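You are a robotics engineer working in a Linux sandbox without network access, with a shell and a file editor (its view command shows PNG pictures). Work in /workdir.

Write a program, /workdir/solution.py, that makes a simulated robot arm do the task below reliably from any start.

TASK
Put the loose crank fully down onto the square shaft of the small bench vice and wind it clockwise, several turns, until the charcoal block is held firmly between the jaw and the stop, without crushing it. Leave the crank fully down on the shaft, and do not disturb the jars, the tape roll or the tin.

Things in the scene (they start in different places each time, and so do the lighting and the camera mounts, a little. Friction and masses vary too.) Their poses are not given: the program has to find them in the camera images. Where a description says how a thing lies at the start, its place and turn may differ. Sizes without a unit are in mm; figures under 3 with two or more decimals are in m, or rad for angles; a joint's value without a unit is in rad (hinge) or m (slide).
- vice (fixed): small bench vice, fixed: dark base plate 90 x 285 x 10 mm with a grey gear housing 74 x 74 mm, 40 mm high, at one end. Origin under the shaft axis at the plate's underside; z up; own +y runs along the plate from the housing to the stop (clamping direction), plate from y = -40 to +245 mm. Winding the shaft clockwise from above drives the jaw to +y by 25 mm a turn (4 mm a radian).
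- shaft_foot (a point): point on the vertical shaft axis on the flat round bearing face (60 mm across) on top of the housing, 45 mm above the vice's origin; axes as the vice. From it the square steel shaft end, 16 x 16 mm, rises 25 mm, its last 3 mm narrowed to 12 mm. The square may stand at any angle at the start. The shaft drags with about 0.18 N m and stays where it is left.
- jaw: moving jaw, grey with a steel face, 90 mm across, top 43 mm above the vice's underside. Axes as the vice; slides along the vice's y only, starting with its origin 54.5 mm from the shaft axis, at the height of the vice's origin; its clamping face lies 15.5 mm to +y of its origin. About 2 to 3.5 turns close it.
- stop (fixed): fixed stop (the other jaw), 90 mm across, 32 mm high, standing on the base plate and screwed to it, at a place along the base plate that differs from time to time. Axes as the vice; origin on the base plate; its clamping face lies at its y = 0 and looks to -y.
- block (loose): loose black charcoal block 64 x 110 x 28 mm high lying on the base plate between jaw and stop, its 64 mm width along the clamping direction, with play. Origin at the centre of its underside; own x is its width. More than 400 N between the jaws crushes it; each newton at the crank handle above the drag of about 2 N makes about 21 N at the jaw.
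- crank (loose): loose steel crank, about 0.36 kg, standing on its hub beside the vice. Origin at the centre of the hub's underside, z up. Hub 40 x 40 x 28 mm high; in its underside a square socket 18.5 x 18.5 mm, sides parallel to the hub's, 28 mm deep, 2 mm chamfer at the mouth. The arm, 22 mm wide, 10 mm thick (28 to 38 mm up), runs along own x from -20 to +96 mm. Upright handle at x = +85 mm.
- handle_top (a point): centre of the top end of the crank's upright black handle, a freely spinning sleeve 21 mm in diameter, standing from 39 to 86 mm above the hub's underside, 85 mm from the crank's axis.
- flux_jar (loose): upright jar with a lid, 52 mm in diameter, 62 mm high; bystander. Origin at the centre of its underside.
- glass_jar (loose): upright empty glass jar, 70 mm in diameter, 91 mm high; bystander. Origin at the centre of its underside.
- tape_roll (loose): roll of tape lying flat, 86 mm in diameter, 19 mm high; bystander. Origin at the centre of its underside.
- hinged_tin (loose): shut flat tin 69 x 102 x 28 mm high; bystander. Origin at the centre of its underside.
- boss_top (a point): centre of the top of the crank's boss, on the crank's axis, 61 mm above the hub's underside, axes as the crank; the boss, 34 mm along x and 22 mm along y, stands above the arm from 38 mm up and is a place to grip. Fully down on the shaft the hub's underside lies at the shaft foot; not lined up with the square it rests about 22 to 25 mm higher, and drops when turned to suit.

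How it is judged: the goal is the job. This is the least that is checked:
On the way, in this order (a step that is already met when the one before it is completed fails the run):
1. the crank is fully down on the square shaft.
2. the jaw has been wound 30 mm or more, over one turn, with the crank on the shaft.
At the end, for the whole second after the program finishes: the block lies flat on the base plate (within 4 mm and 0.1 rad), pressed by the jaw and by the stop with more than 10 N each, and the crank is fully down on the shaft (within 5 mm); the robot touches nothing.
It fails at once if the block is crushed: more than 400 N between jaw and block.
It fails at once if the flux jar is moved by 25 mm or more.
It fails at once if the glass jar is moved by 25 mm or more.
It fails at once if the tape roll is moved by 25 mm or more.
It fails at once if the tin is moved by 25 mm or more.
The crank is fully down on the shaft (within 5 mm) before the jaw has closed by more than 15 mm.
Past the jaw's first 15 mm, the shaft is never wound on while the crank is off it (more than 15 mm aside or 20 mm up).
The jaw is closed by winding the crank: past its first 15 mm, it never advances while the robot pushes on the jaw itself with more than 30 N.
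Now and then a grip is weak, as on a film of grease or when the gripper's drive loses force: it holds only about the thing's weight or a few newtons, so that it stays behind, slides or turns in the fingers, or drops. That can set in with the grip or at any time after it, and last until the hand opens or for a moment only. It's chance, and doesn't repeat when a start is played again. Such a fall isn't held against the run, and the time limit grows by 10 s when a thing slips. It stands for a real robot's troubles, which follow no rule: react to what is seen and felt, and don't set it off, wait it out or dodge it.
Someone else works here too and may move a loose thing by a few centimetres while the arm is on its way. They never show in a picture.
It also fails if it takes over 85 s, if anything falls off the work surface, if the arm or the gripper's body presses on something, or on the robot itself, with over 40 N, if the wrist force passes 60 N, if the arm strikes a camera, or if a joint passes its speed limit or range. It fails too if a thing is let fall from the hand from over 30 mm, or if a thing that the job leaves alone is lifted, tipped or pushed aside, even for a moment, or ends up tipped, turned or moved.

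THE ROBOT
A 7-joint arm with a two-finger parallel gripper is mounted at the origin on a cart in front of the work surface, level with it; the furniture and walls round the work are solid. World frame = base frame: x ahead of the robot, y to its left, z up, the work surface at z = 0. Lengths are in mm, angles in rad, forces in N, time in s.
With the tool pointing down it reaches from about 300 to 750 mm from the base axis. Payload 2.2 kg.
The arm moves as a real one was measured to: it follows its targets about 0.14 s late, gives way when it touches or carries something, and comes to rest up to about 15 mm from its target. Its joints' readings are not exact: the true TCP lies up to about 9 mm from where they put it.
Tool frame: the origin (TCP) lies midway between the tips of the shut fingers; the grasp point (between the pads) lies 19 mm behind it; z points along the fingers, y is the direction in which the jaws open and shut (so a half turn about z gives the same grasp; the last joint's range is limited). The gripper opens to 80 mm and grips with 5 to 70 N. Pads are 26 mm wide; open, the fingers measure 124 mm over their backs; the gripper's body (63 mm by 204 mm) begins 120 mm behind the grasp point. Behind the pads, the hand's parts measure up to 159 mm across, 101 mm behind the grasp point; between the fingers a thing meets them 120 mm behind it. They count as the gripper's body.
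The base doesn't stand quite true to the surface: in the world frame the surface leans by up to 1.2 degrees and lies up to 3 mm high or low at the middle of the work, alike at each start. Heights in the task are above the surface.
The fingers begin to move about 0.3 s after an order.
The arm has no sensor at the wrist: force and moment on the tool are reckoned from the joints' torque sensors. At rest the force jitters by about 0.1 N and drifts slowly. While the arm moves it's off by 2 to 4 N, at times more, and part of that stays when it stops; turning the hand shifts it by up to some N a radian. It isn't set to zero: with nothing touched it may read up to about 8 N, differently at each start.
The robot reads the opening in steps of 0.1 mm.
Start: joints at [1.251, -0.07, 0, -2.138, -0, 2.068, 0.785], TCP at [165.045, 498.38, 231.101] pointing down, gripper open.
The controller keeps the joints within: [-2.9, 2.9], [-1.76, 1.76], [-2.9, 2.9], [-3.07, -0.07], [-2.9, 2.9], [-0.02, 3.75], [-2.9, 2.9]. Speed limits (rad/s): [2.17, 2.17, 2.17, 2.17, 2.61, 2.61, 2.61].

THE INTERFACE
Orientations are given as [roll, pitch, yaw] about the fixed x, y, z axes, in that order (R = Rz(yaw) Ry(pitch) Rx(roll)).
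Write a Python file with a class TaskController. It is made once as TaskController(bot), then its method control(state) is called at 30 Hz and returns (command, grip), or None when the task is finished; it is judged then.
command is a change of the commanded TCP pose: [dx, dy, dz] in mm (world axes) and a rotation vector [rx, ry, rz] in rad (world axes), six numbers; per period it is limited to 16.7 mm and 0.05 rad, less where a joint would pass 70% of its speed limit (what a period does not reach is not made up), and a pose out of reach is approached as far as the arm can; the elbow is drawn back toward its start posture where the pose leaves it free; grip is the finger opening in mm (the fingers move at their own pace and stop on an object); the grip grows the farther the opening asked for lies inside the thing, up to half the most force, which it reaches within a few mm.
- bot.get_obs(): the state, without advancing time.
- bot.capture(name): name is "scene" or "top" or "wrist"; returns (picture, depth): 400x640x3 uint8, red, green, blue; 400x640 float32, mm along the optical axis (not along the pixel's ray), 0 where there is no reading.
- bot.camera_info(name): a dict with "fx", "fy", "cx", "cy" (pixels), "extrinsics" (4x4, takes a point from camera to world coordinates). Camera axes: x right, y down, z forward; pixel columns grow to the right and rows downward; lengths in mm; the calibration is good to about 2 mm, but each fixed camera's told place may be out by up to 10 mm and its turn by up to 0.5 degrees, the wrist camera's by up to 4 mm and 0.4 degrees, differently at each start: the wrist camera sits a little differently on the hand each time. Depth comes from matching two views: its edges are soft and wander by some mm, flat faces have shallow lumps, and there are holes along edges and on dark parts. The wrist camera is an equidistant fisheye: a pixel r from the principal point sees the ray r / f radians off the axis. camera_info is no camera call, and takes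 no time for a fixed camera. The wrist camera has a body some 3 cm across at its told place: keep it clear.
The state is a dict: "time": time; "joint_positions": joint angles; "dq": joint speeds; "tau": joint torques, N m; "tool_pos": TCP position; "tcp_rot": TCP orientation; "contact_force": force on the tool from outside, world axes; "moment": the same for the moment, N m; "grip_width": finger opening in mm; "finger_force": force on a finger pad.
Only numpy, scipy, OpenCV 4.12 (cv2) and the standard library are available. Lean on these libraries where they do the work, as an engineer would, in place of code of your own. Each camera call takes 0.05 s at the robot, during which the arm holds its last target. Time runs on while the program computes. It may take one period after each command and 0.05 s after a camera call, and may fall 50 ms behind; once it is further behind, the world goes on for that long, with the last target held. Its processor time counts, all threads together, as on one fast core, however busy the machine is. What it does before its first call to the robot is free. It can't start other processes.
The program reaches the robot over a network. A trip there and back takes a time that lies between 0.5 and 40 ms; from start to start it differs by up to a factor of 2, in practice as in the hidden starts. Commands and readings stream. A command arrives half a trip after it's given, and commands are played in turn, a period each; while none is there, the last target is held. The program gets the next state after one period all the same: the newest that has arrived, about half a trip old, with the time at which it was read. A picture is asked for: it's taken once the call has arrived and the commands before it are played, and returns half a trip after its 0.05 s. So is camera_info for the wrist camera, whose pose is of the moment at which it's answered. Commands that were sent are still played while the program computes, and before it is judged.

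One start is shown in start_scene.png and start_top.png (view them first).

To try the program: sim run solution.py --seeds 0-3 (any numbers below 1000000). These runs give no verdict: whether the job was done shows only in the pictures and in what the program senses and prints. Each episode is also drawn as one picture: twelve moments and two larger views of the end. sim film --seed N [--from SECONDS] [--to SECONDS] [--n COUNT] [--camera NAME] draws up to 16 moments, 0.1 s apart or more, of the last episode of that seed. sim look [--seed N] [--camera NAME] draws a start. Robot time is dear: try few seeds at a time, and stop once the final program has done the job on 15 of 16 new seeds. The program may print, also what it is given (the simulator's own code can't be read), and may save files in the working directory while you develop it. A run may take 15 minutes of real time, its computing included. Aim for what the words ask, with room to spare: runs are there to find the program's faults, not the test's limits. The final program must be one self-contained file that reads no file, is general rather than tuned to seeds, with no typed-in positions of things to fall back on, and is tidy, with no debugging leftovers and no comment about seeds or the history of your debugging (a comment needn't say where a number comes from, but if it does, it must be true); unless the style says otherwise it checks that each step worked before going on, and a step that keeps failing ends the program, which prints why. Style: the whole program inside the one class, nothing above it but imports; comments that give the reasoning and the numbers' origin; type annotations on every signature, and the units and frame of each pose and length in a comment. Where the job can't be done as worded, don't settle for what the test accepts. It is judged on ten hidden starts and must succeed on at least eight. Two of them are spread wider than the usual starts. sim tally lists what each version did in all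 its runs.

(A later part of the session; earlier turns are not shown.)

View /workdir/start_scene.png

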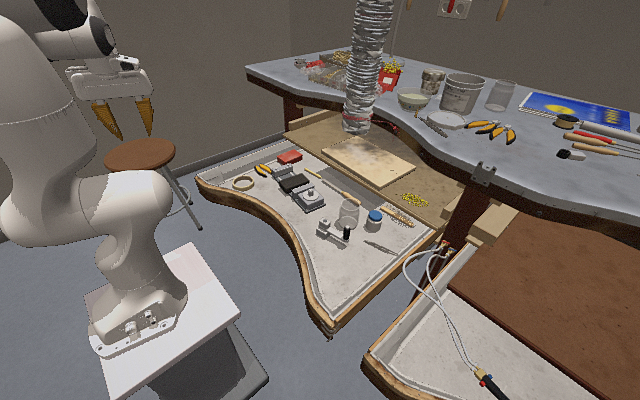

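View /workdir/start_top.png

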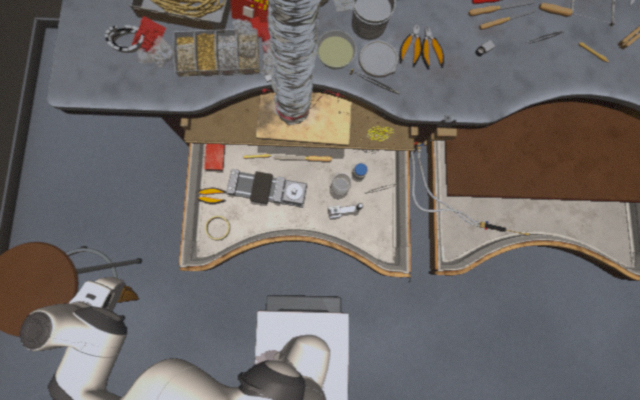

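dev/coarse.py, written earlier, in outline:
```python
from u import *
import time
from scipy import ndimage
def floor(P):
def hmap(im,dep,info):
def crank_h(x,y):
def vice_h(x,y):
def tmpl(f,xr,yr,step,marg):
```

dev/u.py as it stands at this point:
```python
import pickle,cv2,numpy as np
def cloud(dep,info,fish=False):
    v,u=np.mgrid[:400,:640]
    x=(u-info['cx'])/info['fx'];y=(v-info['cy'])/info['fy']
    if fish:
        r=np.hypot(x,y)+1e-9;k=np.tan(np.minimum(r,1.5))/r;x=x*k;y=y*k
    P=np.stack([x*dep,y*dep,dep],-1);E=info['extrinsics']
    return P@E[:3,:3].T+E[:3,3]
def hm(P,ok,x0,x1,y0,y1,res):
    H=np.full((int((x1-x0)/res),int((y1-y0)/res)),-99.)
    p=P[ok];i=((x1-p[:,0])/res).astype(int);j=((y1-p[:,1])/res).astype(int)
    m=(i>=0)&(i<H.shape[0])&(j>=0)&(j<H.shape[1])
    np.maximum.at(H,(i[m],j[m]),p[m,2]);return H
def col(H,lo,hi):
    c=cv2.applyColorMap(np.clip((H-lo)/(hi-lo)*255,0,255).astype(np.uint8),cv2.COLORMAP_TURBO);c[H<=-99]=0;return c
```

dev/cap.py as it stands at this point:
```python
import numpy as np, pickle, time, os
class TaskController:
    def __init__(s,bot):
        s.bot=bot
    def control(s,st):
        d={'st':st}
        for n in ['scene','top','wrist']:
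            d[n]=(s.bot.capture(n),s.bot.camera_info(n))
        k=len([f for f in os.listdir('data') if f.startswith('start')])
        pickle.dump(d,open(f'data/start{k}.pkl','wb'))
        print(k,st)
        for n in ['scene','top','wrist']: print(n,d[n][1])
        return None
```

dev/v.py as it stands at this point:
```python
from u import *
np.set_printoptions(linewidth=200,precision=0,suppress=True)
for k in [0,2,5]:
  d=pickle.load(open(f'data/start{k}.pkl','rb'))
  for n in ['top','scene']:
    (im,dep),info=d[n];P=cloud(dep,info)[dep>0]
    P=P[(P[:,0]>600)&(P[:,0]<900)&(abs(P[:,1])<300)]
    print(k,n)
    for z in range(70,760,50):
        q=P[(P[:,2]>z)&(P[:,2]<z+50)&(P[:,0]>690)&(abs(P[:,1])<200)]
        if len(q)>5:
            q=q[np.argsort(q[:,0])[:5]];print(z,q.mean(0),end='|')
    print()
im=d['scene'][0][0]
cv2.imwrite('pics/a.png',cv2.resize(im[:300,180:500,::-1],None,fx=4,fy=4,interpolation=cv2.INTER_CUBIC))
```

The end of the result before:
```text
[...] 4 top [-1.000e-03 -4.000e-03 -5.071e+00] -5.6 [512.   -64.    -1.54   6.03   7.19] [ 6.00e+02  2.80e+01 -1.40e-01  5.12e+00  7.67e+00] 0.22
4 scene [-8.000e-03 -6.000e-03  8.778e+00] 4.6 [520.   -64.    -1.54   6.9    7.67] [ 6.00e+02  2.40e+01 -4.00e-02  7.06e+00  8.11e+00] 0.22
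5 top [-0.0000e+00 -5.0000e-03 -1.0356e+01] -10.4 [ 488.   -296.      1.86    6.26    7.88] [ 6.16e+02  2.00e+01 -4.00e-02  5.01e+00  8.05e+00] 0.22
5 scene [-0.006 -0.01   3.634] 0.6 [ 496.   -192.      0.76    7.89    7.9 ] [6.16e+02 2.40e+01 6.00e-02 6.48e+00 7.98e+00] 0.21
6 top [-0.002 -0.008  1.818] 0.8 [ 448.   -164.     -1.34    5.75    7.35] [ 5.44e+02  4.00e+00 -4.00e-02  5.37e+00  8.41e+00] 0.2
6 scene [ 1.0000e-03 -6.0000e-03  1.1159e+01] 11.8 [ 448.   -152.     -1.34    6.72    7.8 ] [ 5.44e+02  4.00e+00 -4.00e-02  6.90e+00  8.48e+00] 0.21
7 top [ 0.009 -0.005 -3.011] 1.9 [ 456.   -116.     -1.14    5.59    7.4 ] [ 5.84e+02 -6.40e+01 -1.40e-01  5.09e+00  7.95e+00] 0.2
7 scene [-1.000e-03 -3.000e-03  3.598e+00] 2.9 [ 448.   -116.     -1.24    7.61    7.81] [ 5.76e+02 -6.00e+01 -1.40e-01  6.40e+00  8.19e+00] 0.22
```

```bash
cd /workdir; cat > dev/c2.py <<'E'
from coarse import *
import coarse
def hmap2(dep,info):
    P=cloud(dep,info)[dep>0]
    c=floor(P);h=P[:,2]-P[:,:2]@c[:2]-c[2]
    i=np.round((P[:,0]-X0)/RES).astype(int);j=np.round((P[:,1]-Y0)/RES).astype(int)
    m=(i>=0)&(i<SH[0])&(j>=0)&(j<SH[1])&(h<160)
    k=i[m]*SH[1]+j[m];n=np.bincount(k,minlength=SH[0]*SH[1]).reshape(SH).astype(np.float32);s=np.bincount(k,np.maximum(h[m],-40),minlength=SH[0]*SH[1]).reshape(SH).astype(np.float32)
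    n=cv2.GaussianBlur(n,(3,3),.6);s=cv2.GaussianBlur(s,(3,3),.6)
    return np.where(n>.05,s/np.maximum(n,.05),np.nan).astype(np.float32)
def tm(f,xr,yr,step,marg,sig):
    x,y=np.meshgrid(np.arange(*xr,1.),np.arange(*yr,1.))
    h=f(x,y);hb=ndimage.gaussian_filter(h,sig)
    use=ndimage.distance_transform_edt(h==0)<marg
    s=np.s_[step//2::step,step//2::step];u=use[s]
    return np.c_[x[s][u],y[s][u]],hb[s][u]
ims=[]
for sig,cap in [(3.5,15),(5,20),(6.5,20),(5,30)]:
  print(sig,cap)
  for k in range(8):
    d=pickle.load(open(f'data/start{k}.pkl','rb'))
    (im,dep),info=d['top'];H=hmap2(dep,info)
    cand=(H>44)&(H<75)
    r=match(H,*tm(crank_h,(-45,121),(-45,45),7,18,sig),cand,np.arange(-np.pi,np.pi,.1),cap)
    v=match(H,*tm(vice_h,(-65,65),(-60,80),9,16,sig),cand,np.arange(-np.pi,np.pi,.1),cap)
    print(k,np.round(r,2),np.round(v,2))
    if k in (0,5): ims.append(cv2.resize(col(np.nan_to_num(H,nan=-99)[::-1,::-1],-10,100),None,fx=5,fy=5,interpolation=0))
cv2.imwrite('pics/a.png',np.vstack(ims[:2]))
E
sed -i '1a np.set_printoptions(suppress=True,linewidth=200)' dev/u.py; python3 dev/c2.py
```

View /workdir/pics/a.png

```text
3.5 15
0 [ 472.   -248.     -2.64    4.29    6.29] [580.   -56.    -0.14   4.     8.5 ]
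1 [ 536.   -108.     -2.74    4.32    6.36] [548.    56.     0.16   3.16   8.25]
2 [ 464.   -216.      0.06    4.02    6.04] [512.    -4.    -0.14   4.02   8.18]
3 [ 460.   -272.     -2.54    5.6     7.25] [620.   -48.     0.06   3.84   8.47]
4 [516.   -64.    -1.54   4.44   5.98] [600.    28.    -0.14   4.18   8.21]
5 [ 488.   -296.      1.86    5.27    6.82] [616.    20.    -0.04   3.82   7.98]
6 [ 448.   -164.     -1.34    4.59    6.02] [544.     4.    -0.04   4.39   8.35]
7 [ 460.   -120.     -1.14    4.31    6.28] [584.   -64.    -0.14   4.63   8.44]
5 20
0 [ 472.   -248.     -2.64    4.14    6.78] [580.   -56.    -0.14   3.54  10.28]
1 [ 536.   -108.     -2.74    4.19    6.91] [548.    56.     0.16   2.71   9.42]
2 [ 464.   -216.      0.06    3.6     6.43] [512.     0.    -0.14   3.5   10.21]
3 [ 460.   -272.     -2.54    5.63    8.74] [620.   -48.     0.06   3.26  10.07]
4 [516.   -64.    -1.54   4.57   6.41] [600.    28.    -0.14   3.85   9.92]
5 [ 488.   -296.      1.86    5.11    7.72] [616.    20.    -0.04   3.45   9.72]
6 [ 448.   -164.     -1.34    4.55    6.82] [544.     4.    -0.04   4.05   9.74]
7 [ 460.   -116.     -1.24    4.19    6.62] [584.   -64.    -0.14   4.18  10.42]
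6.5 20
0 [ 468.   -248.     -2.64    4.31    6.7 ] [580.   -56.    -0.14   3.49  10.06]
1 [ 536.   -108.     -2.74    4.3     6.59] [548.    56.     0.16   2.79   9.5 ]
2 [ 464.   -216.      0.06    3.54    6.28] [512.     0.    -0.14   3.4   10.18]
3 [ 460.   -272.     -2.54    5.75    8.77] [620.   -48.     0.06   3.19   9.71]
4 [516.   -64.    -1.54   4.82   6.17] [600.    28.    -0.14   3.78   9.81]
5 [ 488.   -296.      1.86    5.33    7.84] [616.    20.    -0.04   3.51   9.79]
6 [ 448.   -164.     -1.34    4.72    6.5 ] [544.     4.    -0.04   3.92   9.39]
7 [ 460.   -116.     -1.24    4.29    6.47] [584.   -64.    -0.14   4.    10.38]
5 30
0 [ 472.   -248.     -2.64    4.26    7.24] [580.   -56.    -0.14   3.54  13.37]
1 [ 536.   -108.     -2.74    4.26    7.36] [548.    56.     0.16   2.71  10.15]
2 [ 464.   -216.      0.06    3.68    7.01] [512.     0.    -0.14   3.5   11.87]
3 [ 460.   -272.     -2.54    6.21   10.52] [620.   -48.     0.06   3.26  11.28]
4 [516.   -64.    -1.54   4.84   6.86] [600.    28.    -0.14   3.85  11.15]
5 [ 488.   -296.      1.86    5.4     8.68] [616.    20.    -0.04   3.45  11.62]
6 [ 448.   -164.     -1.34    4.7     7.33] [544.     4.    -0.04   4.06  11.1 ]
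7 [ 460.   -116.     -1.24    4.3     7.24] [584.   -64.    -0.14   4.18  12.7 ]
```

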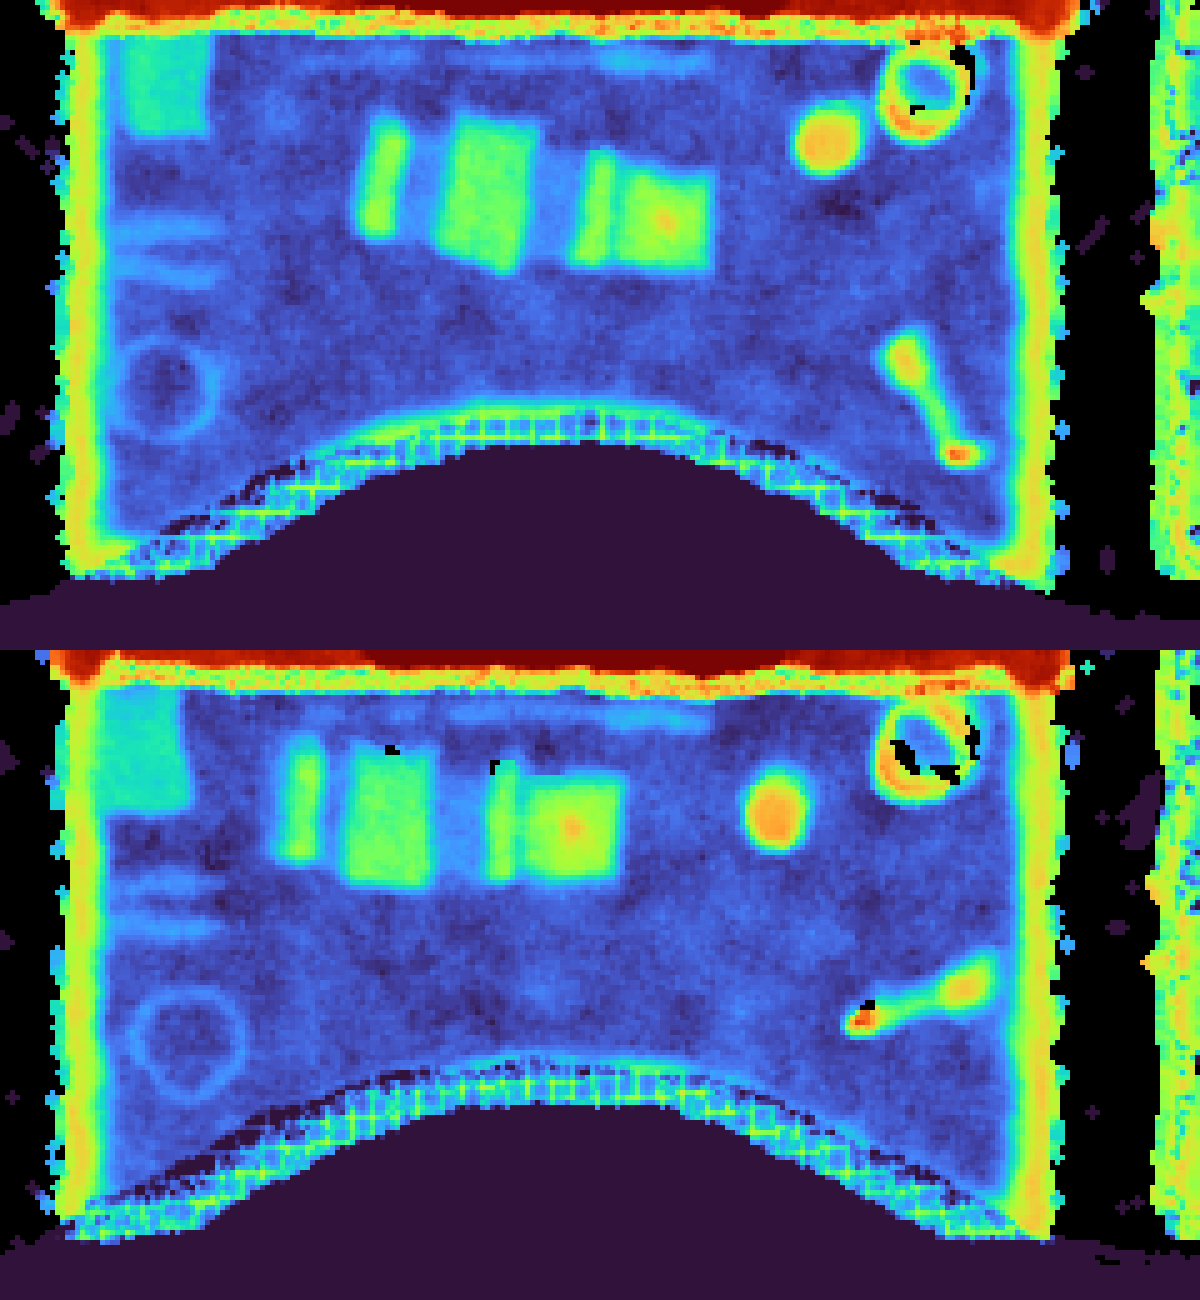

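```bash
cd /workdir; cat > dev/ex1.py <<'E'
import numpy as np, pickle
from scipy.spatial.transform import Rotation as Rot
def R(yaw,lean=0): return Rot.from_euler('y',-lean)*Rot.from_euler('xyz',[np.pi,0,yaw])
class TaskController:
    def __init__(s,bot):
        s.bot=bot;s.st=bot.get_obs();s.p=s.st['tool_pos'].copy();s.yaw=s.st['tcp_rot'][2];s.lean=0;s.r=R(s.yaw);s.g=80;s.log=[];s.pics=[];s.gen=s.run()
    def control(s,st):
        s.st=st;s.log.append((st,s.p.copy(),s.yaw))
        try: p,r=next(s.gen)
        except StopIteration:
            pickle.dump((s.log,s.pics),open('data/ex1.pkl','wb'));return None
        c=np.r_[p-s.p,(r*s.r.inv()).as_rotvec()];s.p=p;s.r=r
        return c,s.g
    def move(s,p,yaw,T):
        p0=s.p.copy();y0=s.yaw;n=int(T*30)
        for i in range(1,n+1):
            u=i/n;u=u*u*(3-2*u);s.yaw=y0+(yaw-y0)*u
            yield p0+(np.array(p)-p0)*u,R(s.yaw)
    def wait(s,T):
        for i in range(int(T*30)): yield s.p,s.r
    def snap(s):
        s.pics.append((s.bot.capture('wrist'),s.bot.camera_info('wrist'),s.st))
        print(round(s.st['time'],2),s.p,(s.st['tool_pos']-s.p).round(1),(Rot.from_euler('xyz',s.st['tcp_rot'])*s.r.inv()).as_rotvec().round(3),s.st['contact_force'].round(1),s.st['moment'].round(2),s.st['grip_width'],s.st['finger_force'])
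    def run(s):
        yield from s.move([420,250,200],2.4,1.5)
        yield from s.move([580,-56,140],3.0,1.7);yield from s.wait(.8);s.snap()
        yield from s.move([580,-56,95],3.0,.7);yield from s.wait(.8);s.snap()
        yield from s.move([610,-56,95],3.0,.7);yield from s.wait(.8);s.snap()
        yield from s.move([610,-56,160],3.0,.7)
        yield from s.move([472,-248,130],.5,2.8);yield from s.wait(.8);s.snap()
        yield from s.move([472,-248,90],.5,.8);yield from s.wait(.8);s.snap()
        s.g=45;yield from s.wait(1.);s.snap()
        s.g=0;yield from s.wait(1.2);s.snap()
        for k in range(60):
            yield s.p+[.25,0,0],s.r
        for k in range(120):
            yield s.p+[-.25,0,0],s.r
        for k in range(60):
            yield s.p+[0,.25,0],s.r
        for k in range(120):
            yield s.p+[0,-.25,0],s.r
        for k in range(60):
            yield s.p+[0,0,.25],s.r
        for k in range(60):
            yield s.p+[0,0,-.25],s.r
E
sim run dev/ex1.py --seeds 0-0; cat > dev/v.py <<'E'
from u import *
log,pics=pickle.load(open('data/ex1.pkl','rb'))
rows=[]
for (im,dep),info,st in [pics[i] for i in (0,1,2,3,4,6)]:
    P=cloud(dep,info,True)
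    rows.append(np.hstack([im[...,::-1],col(np.where(dep>0,P[...,2],-99),-10,110)]))
cv2.imwrite('pics/a.png',np.vstack(rows[:3]));cv2.imwrite('pics/b.png',np.vstack(rows[3:]))
E
python3 dev/v.py; python3 -c "import matplotlib"
```

View /workdir/pics/a.png

View /workdir/pics/b.png

```text
seed 0: ran (32.81 s)
  peaks (forces smoothed over 0.04 s; joint_speed as a share of its limit): {'wrist_N': 1.37, 'joint_speed': 0.68}
  printed:
    4.0 [580. -56. 140.] [-3.3  3.1 -3.7] [ 0.001 -0.001 -0.006] [-11.1  -6.9  -2.1] [-1.11  1.72 -0.33] 79.992 0.0
    5.56 [580. -56.  95.] [-0.5  3.7 -3.5] [ 0.007  0.008 -0.002] [-10.2  -7.9  -1.8] [-1.29  1.57 -0.25] 79.992 0.0
    7.12 [610. -56.  95.] [-3.   4.  -2.1] [ 0.009 -0.008  0.013] [-11.1  -6.   -2.1] [-0.96  1.77 -0.34] 79.992 0.0
    11.47 [ 472. -248.  130.] [ 5.9  1.2 -6.4] [0.015 0.009 0.013] [ 5.1 -2.1 -3.7] [-0.54 -0.89 -0.22] 79.992 0.0
    13.13 [ 472. -248.   90.] [ 0.5  4.4 -0.4] [0.013 0.002 0.012] [ 7.9 -1.8 -1.3] [-0.38 -1.34 -0.38] 79.992 0.0
    14.19 [ 472. -248.   90.] [ 0.7  4.7 -0.6] [0.015 0.002 0.012] [ 6.3 -1.8 -1.3] [-0.36 -1.06 -0.3 ] 45.046 0.0
    15.45 [ 472. -248.   90.] [ 0.7  4.8 -0.7] [0.015 0.002 0.012] [ 6.1 -2.1 -1.4] [-0.45 -1.   -0.28] 0.505 0.0
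seed 0 drawn, picture: /workdir/pics/film_9_0.png
1 run
Traceback (most recent call last):
  File "<string>", line 1, in <module>
    import matplotlib
ModuleNotFoundError: No module named 'matplotlib'
```

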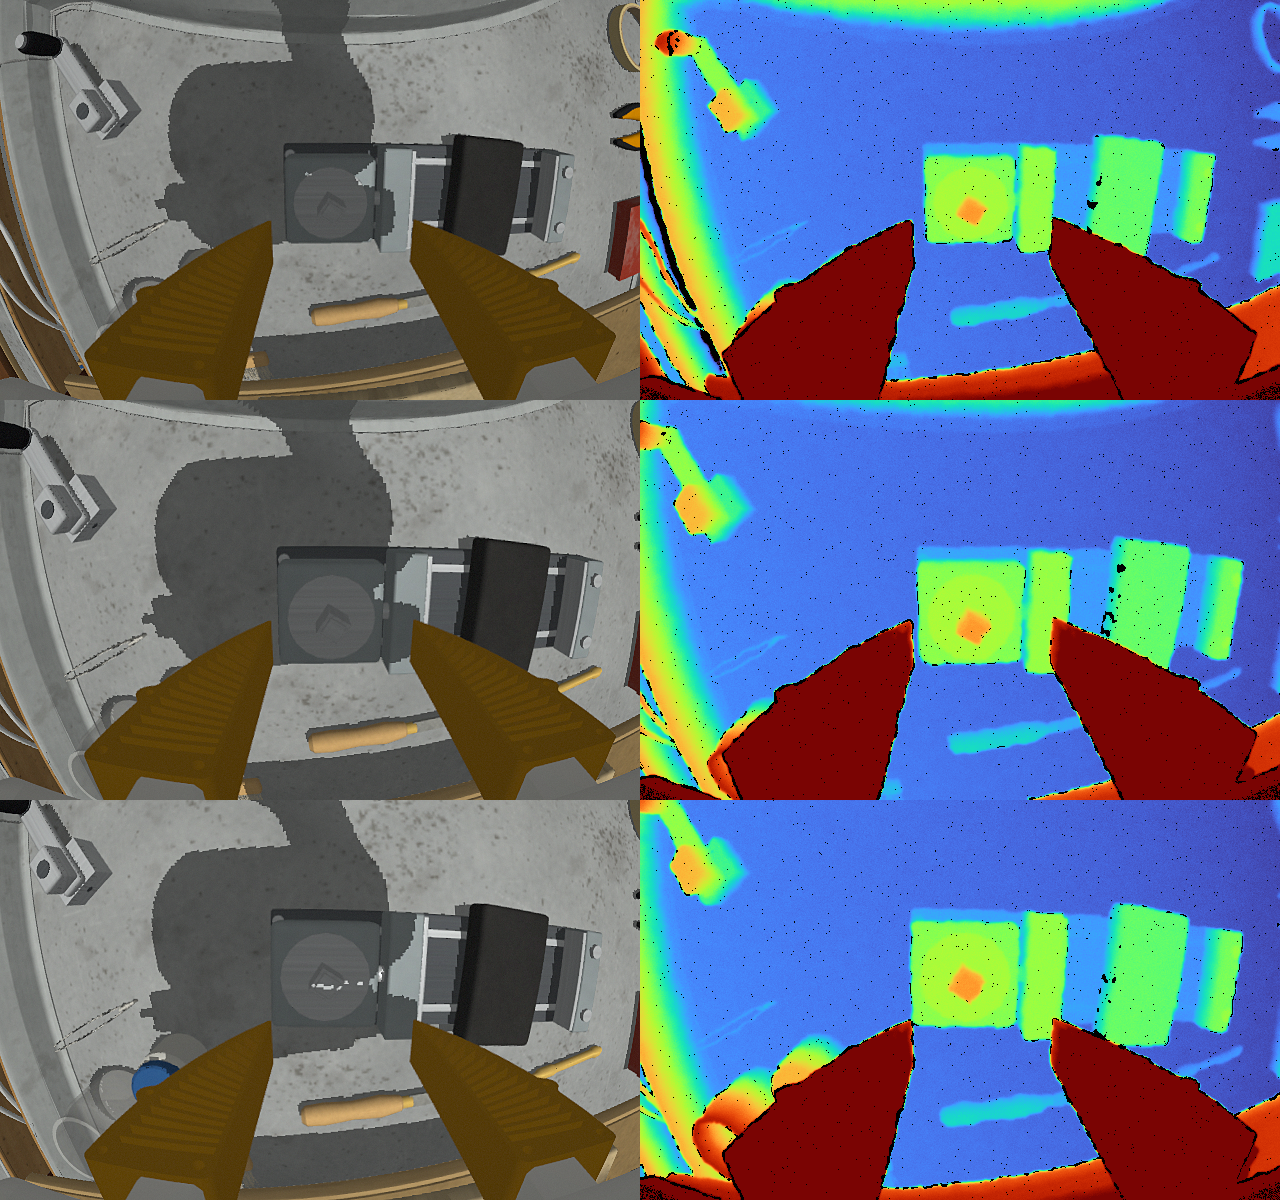

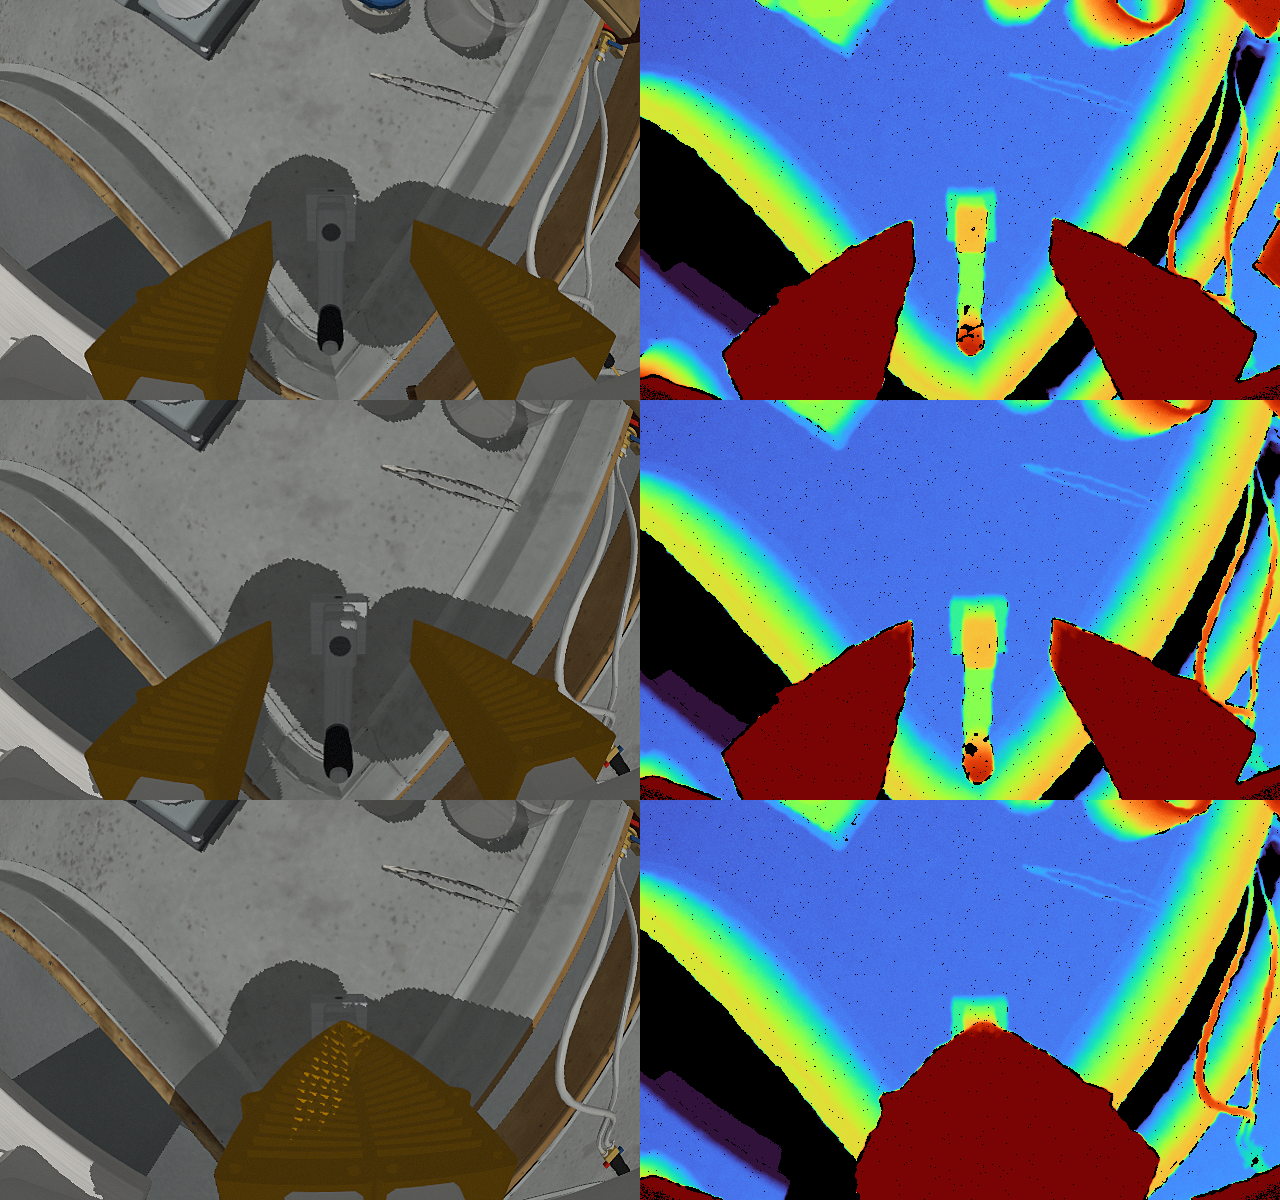

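```bash
cd /workdir; cat >> dev/u.py <<'E'
def plot(t,series,fn,W=1500,H=230):
    out=[]
    for name,Y in series:
        Y=np.array(Y,float).reshape(len(t),-1);im=np.full((H,W,3),255,np.uint8)
        lo,hi=np.nanmin(Y),np.nanmax(Y)+1e-9
        fx=lambda x:60+(x-t[0])/(t[-1]-t[0])*(W-70);fy=lambda y:H-15-(y-lo)/(hi-lo)*(H-30)
        s=10**np.floor(np.log10((hi-lo)/2));s*=1 if (hi-lo)/s<8 else 2
        for y in np.arange(np.ceil(lo/s)*s,hi,s):
            cv2.line(im,(60,int(fy(y))),(W,int(fy(y))),(220,)*3);cv2.putText(im,f'{y:.4g}',(2,int(fy(y))+4),0,.4,(0,0,0))
        for x in np.arange(np.ceil(t[0]),t[-1],1 if t[-1]-t[0]<35 else 2):
            cv2.line(im,(int(fx(x)),0),(int(fx(x)),H),(230,)*3);cv2.putText(im,f'{x:.0f}',(int(fx(x)),H-2),0,.4,(0,0,0))
        for k in range(Y.shape[1]):
            m=np.isfinite(Y[:,k])
            cv2.polylines(im,[np.c_[fx(np.array(t))[m],fy(Y[m,k])].astype(np.int32)],False,[(0,0,220),(0,160,0),(220,0,0),(0,160,200),(200,0,200),(0,0,0),(120,120,120)][k],1,cv2.LINE_AA)
        cv2.putText(im,name,(70,14),0,.5,(0,0,0));out.append(im)
    cv2.imwrite(fn,np.vstack(out))
E
cat > dev/v.py <<'E'
from u import *
from scipy.spatial.transform import Rotation as Rot
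log,pics=pickle.load(open('data/ex1.pkl','rb'))
t=np.array([l[0]['time'] for l in log]);g=lambda k:np.array([l[0][k] for l in log])
p=np.array([l[1] for l in log]);yaw=np.array([l[2] for l in log])
re=(Rot.from_euler('xyz',g('tcp_rot'))*Rot.from_euler('xyz',np.c_[yaw*0+np.pi,yaw*0,yaw]).inv()).as_rotvec()
plot(t,[('err',np.clip(g('tool_pos')-p,-12,12)),('rot',np.clip(re,-.04,.04)),('F',g('contact_force')),('M',g('moment')),('w',g('grip_width')),('pos',np.clip(g('tool_pos')-[472,-248,90],-25,25))],'pics/a.png')
for (im,dep),info,st in pics:
    R=Rot.from_euler('xyz',st['tcp_rot']).as_matrix();E=info['extrinsics']
    print(R.T@(E[:3,3]-st['tool_pos']),Rot.from_matrix(R.T@E[:3,:3]).as_euler('xyz'))
    P=cloud(dep,info,True);p=P[(dep>0)&(abs(P[...,2])<14)];A=np.c_[p[:,:2]-[550,0],np.ones(len(p))];m=np.ones(len(p),bool)
    for th in (5,3,2,2):
        c=np.linalg.lstsq(A[m],p[m,2],rcond=None)[0];m=abs(A@c-p[:,2])<th
    print('   floor',c,(A@c-p[:,2])[m].std())
print(np.diff(t)[:40])
E
python3 dev/v.py
```

View /workdir/pics/a.png

```text
[  73.06993659  -13.34765707 -185.41980887] [-0.24700084  0.00187265  1.57173471]
   floor [ 0.00233484 -0.01625539  4.8260728 ] 0.7763510396895841
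[  73.15532282  -13.44340336 -185.43827851] [-0.24713628  0.0006648   1.57091464]
   floor [ 0.00250733 -0.01739311  4.80438332] 0.7432619258360725
[  73.17165799  -13.34044341 -185.52301709] [-0.24712994  0.00050021  1.57169672]
   floor [ 0.00342969 -0.01803891  4.80354717] 0.7253526304452728
[  73.16902175  -13.33640046 -185.56597272] [-0.24709339  0.00043308  1.57170618]
   floor [-0.00283094 -0.01091291  4.52748388] 0.7819568327662395
[  73.18546637  -13.34654345 -185.54725126] [-0.24696046  0.00031859  1.57171942]
   floor [-0.00257956 -0.01052757  4.58750539] 0.7613375736407901
[  73.1848661   -13.34340091 -185.54346152] [-0.24719099  0.00048918  1.57168791]
   floor [-0.00270235 -0.0109554   4.49548801] 0.7630660506408583
[  73.17735065  -13.34418764 -185.54204048] [-0.24719891  0.00047881  1.57169869]
   floor [-0.002929   -0.01108156  4.46360308] 0.761125206762801
[0.0333 0.0334 0.0333 0.0333 0.0334 0.0333 0.0333 0.0334 0.0333 0.0333 0.0334 0.0333 0.0333 0.0334 0.0333 0.0333 0.0334 0.0333 0.0333 0.0334 0.0333 0.0333 0.0334 0.0333 0.0333 0.0334 0.0333 0.0333
 0.0334 0.0333 0.0333 0.0334 0.0333 0.0333 0.0334 0.0333 0.0333 0.0334 0.0333 0.0333]
```

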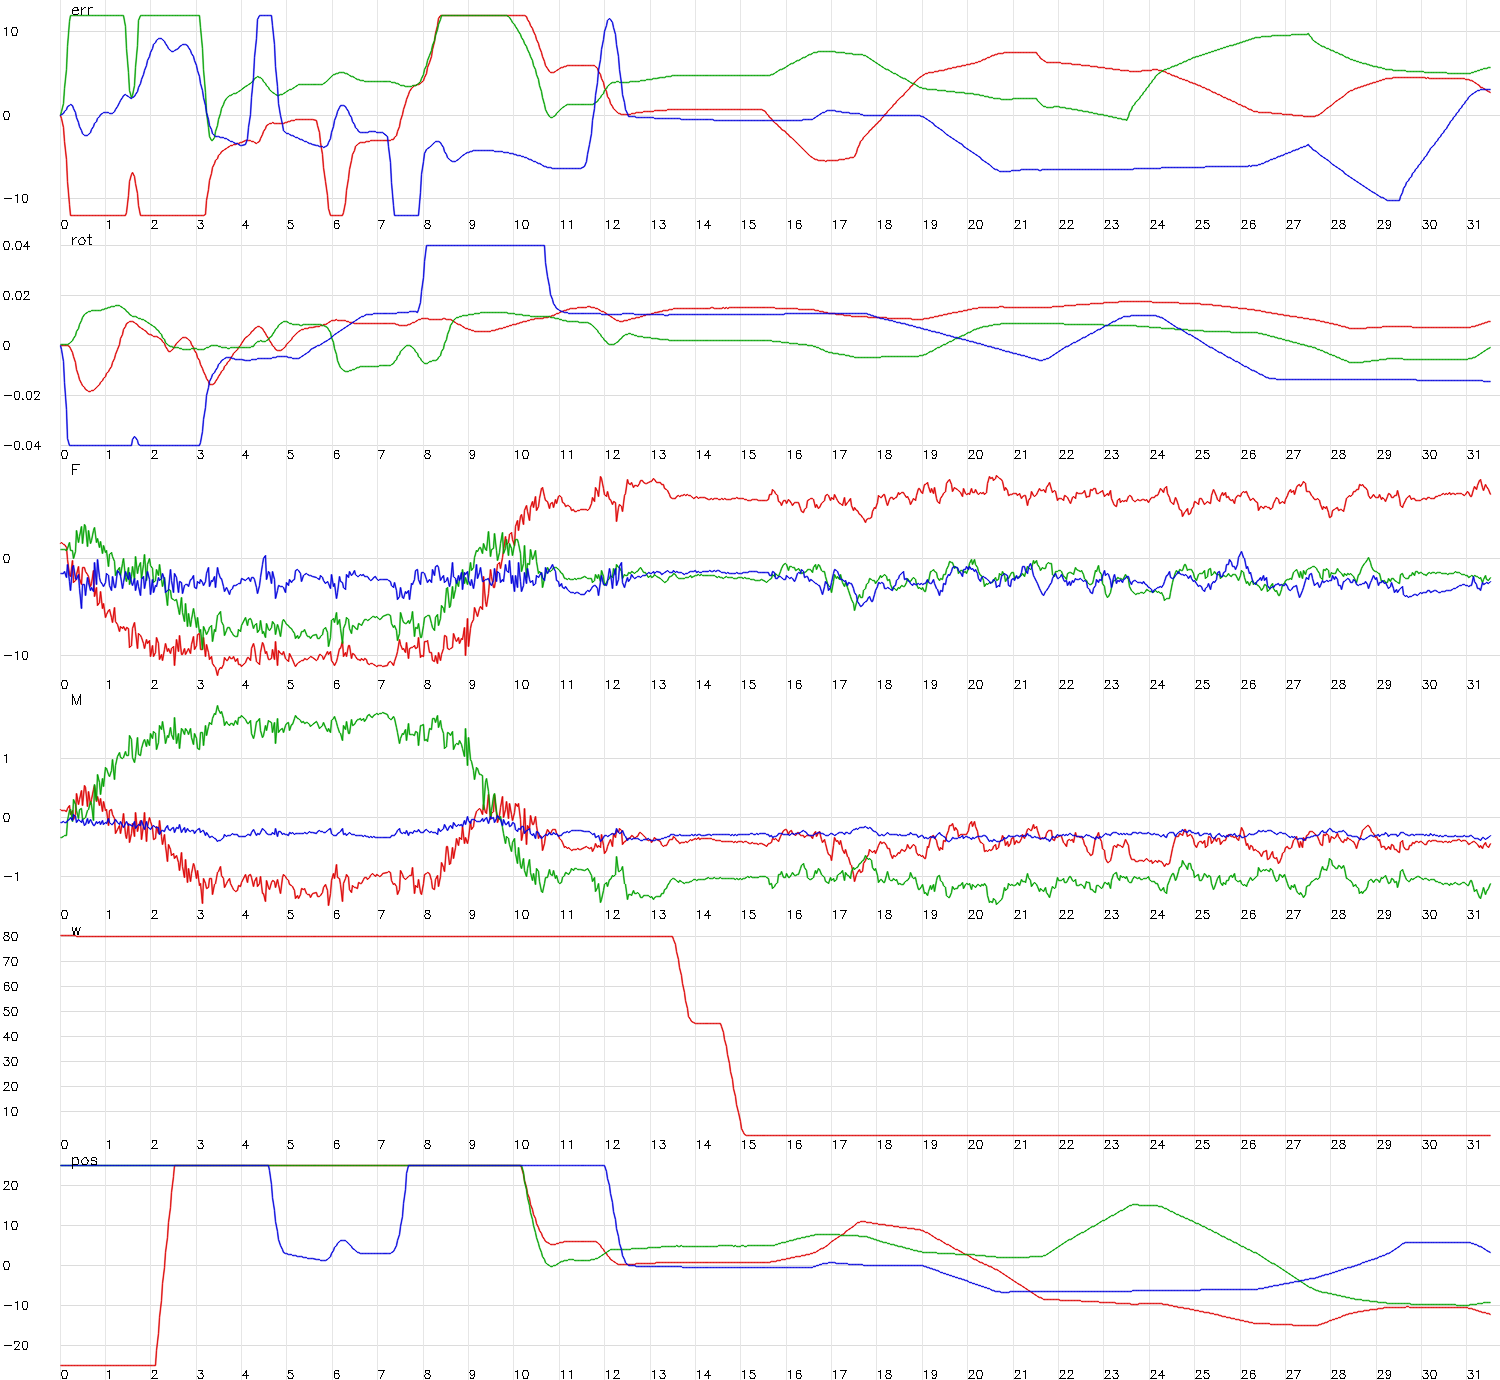

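```bash
cd /workdir; cat > dev/v.py <<'E'
from u import *
log,pics=pickle.load(open('data/ex1.pkl','rb'))
np.set_printoptions(precision=0,linewidth=250)
rows=[]
for i,sl in [(1,np.s_[140:280,265:405]),(2,np.s_[100:240,260:400]),(4,np.s_[180:320,270:410])]:
    (im,dep),info,st=pics[i];P=cloud(dep,info,True)
    Z=np.where(dep>0,P[...,2],-99)
    rows.append(np.vstack([cv2.resize(a,None,fx=4,fy=4,interpolation=0) for a in (np.clip((im[sl][...,::-1].astype(int)-40)*4,0,255).astype(np.uint8),col(Z[sl],0,85))]))
cv2.imwrite('pics/a.png',np.hstack(rows))
for r in (215,225,235,280,300): print(Z[r,300:378])
print(Z[188:290,340])
print(dep[240,250:290]);print(dep[260,250:290])
E
python3 dev/v.py
```

View /workdir/pics/a.png

```text
[ 7.  7.  6.  8.  7.  7.  7.  6.  9. 15. 28. 36. 36. 36. 36. 36. 36. 35. 35. 35. 35. 36. 38. 43. 49. 54. 55. 55. 55. 55. 56. 55. 57. 58. 57. 57. 57. 58. 57. 57. 58. 56. 58. 58. 58. 57. 58. 59. 58. 59. 58. 57. 55. 54. 45. 39. 37. 35. 36. 36. 35. 35.
 35. 36. 35. 34. 28. 17. 11.  9.  9.  8.  7.  8.  6.  6.  8.  8.]
[  7.   7. -99.   8.   7.   6.   7.   8.  12.  22.  30.  33.  36.  35.  35.  34.  36.  35.  36.  36.  35.  39.  48.  58.  64.  67.  68.  68.  68.  69.  68.  69.  69.  68.  69.  68.  68.  70.  69.  68.  69.  69.  69.  68.  69.  68.  69.  69.  69.
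  69.  69.  68.  68.  68.  67.  62.  51.  41.  37.  35.  37.  36.  36.  36.  35.  29.  20.  11.   9.   7.   8.   8.   8.   8.   8.   8.   7.   6.]
[ 7.  6.  7.  7.  6.  7.  6.  7.  7.  9. 14. 26. 34. 36. 36. 36. 35. 37. 35. 36. 38. 43. 55. 64. 66. 69. 67. 69. 68. 68. 68. 69. 70. 69. 68. 68. 69. 69. 69. 69. 69. 69. 69. 70. 69. 68. 68. 68. 69. 69. 68. 69. 69. 68. 68. 65. 59. 48. 38. 35. 35. 37.
 35. 34. 26. 16. 10.  7.  7.  6.  8.  8.  9.  6.  7.  7.  8.  7.]
[  8.   7.   9.   9.   8.   7.   8.   9. -99.   8.   7.   8.   8.   9.   8.   7.   7.   6.   7.   7.   7.   7.  11.  18.  34.  44.  45.  46.  47.  46.  45.  45.  45.  46.  44.  46.  46.  45.  45.  47.  46.  46.  44.  47.  46.  45.  46.  46.  45.
  47.  45.  42.  32.  20.   9.   7.   7.   7.   7.   7.   6.   8.   7.   8.   8.   9.   8.   7.   7.   9.   8.   8.   8.   8.   8.   9.   8.   7.]
[  6.   7.   8.   8.   8.   7.   9.   7. -99.   7.   8.   8.   8.   7.   8.   7.   9.   7.   8.   8.   9.  16. -99. -99.  41.  44.  46.  45.  47.  46.  46.  45.  45.  46.  46.  46.  46.  46.  46.  46.  45.  45.  47.  47.  46.  45.  47.  45.  46.
  46.  43.  34.  18.  10.   8.   7.   9.   7.   8.   8.   7.   7.   7.   7.   7.   8.   7.   8.   7.   8.  10.   7.   8.   8.   8.   8.   8.   7.]
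[ 7.  7.  7.  7.  7.  8. 12. 16. 20. 23. 27. 28. 30. 32. 34. 36. 38. 40. 44. 45. 43. 46. 46. 50. 52. 54. 55. 58. 59. 60. 62. 65. 66. 66. 67. 68. 69. 69. 69. 69. 69. 69. 69. 70. 68. 68. 68. 69. 69. 69. 70. 70. 70. 70. 70. 70. 70. 69. 70. 70. 70. 69.
 70. 69. 71. 70. 70. 69. 69. 70. 68. 69. 69. 70. 69. 69. 69. 69. 68. 66. 58. 49. 46. 45. 46. 46. 46. 45. 46. 46. 47. 45. 46. 45. 45. 46. 46. 46. 46. 46. 47. 46.]
[167. 166. 168. 172. 174. 176. 177. 176. 173. 169. 164. 164. 165. 166. 170. 173. 176. 179. 183. 186. 194.   0.   0.   0. 280. 286. 287. 287. 288. 287. 286. 288. 287. 288. 287. 288. 287. 286. 286. 287.]
[144. 145. 143. 143. 142. 144. 146. 148. 150. 153. 155. 159. 160. 162. 164. 167. 170. 173. 178. 180. 184. 190. 201.   0. 260. 283. 292. 291. 291. 292. 291. 291. 292. 291. 289. 293. 290. 290. 291. 291.]
```

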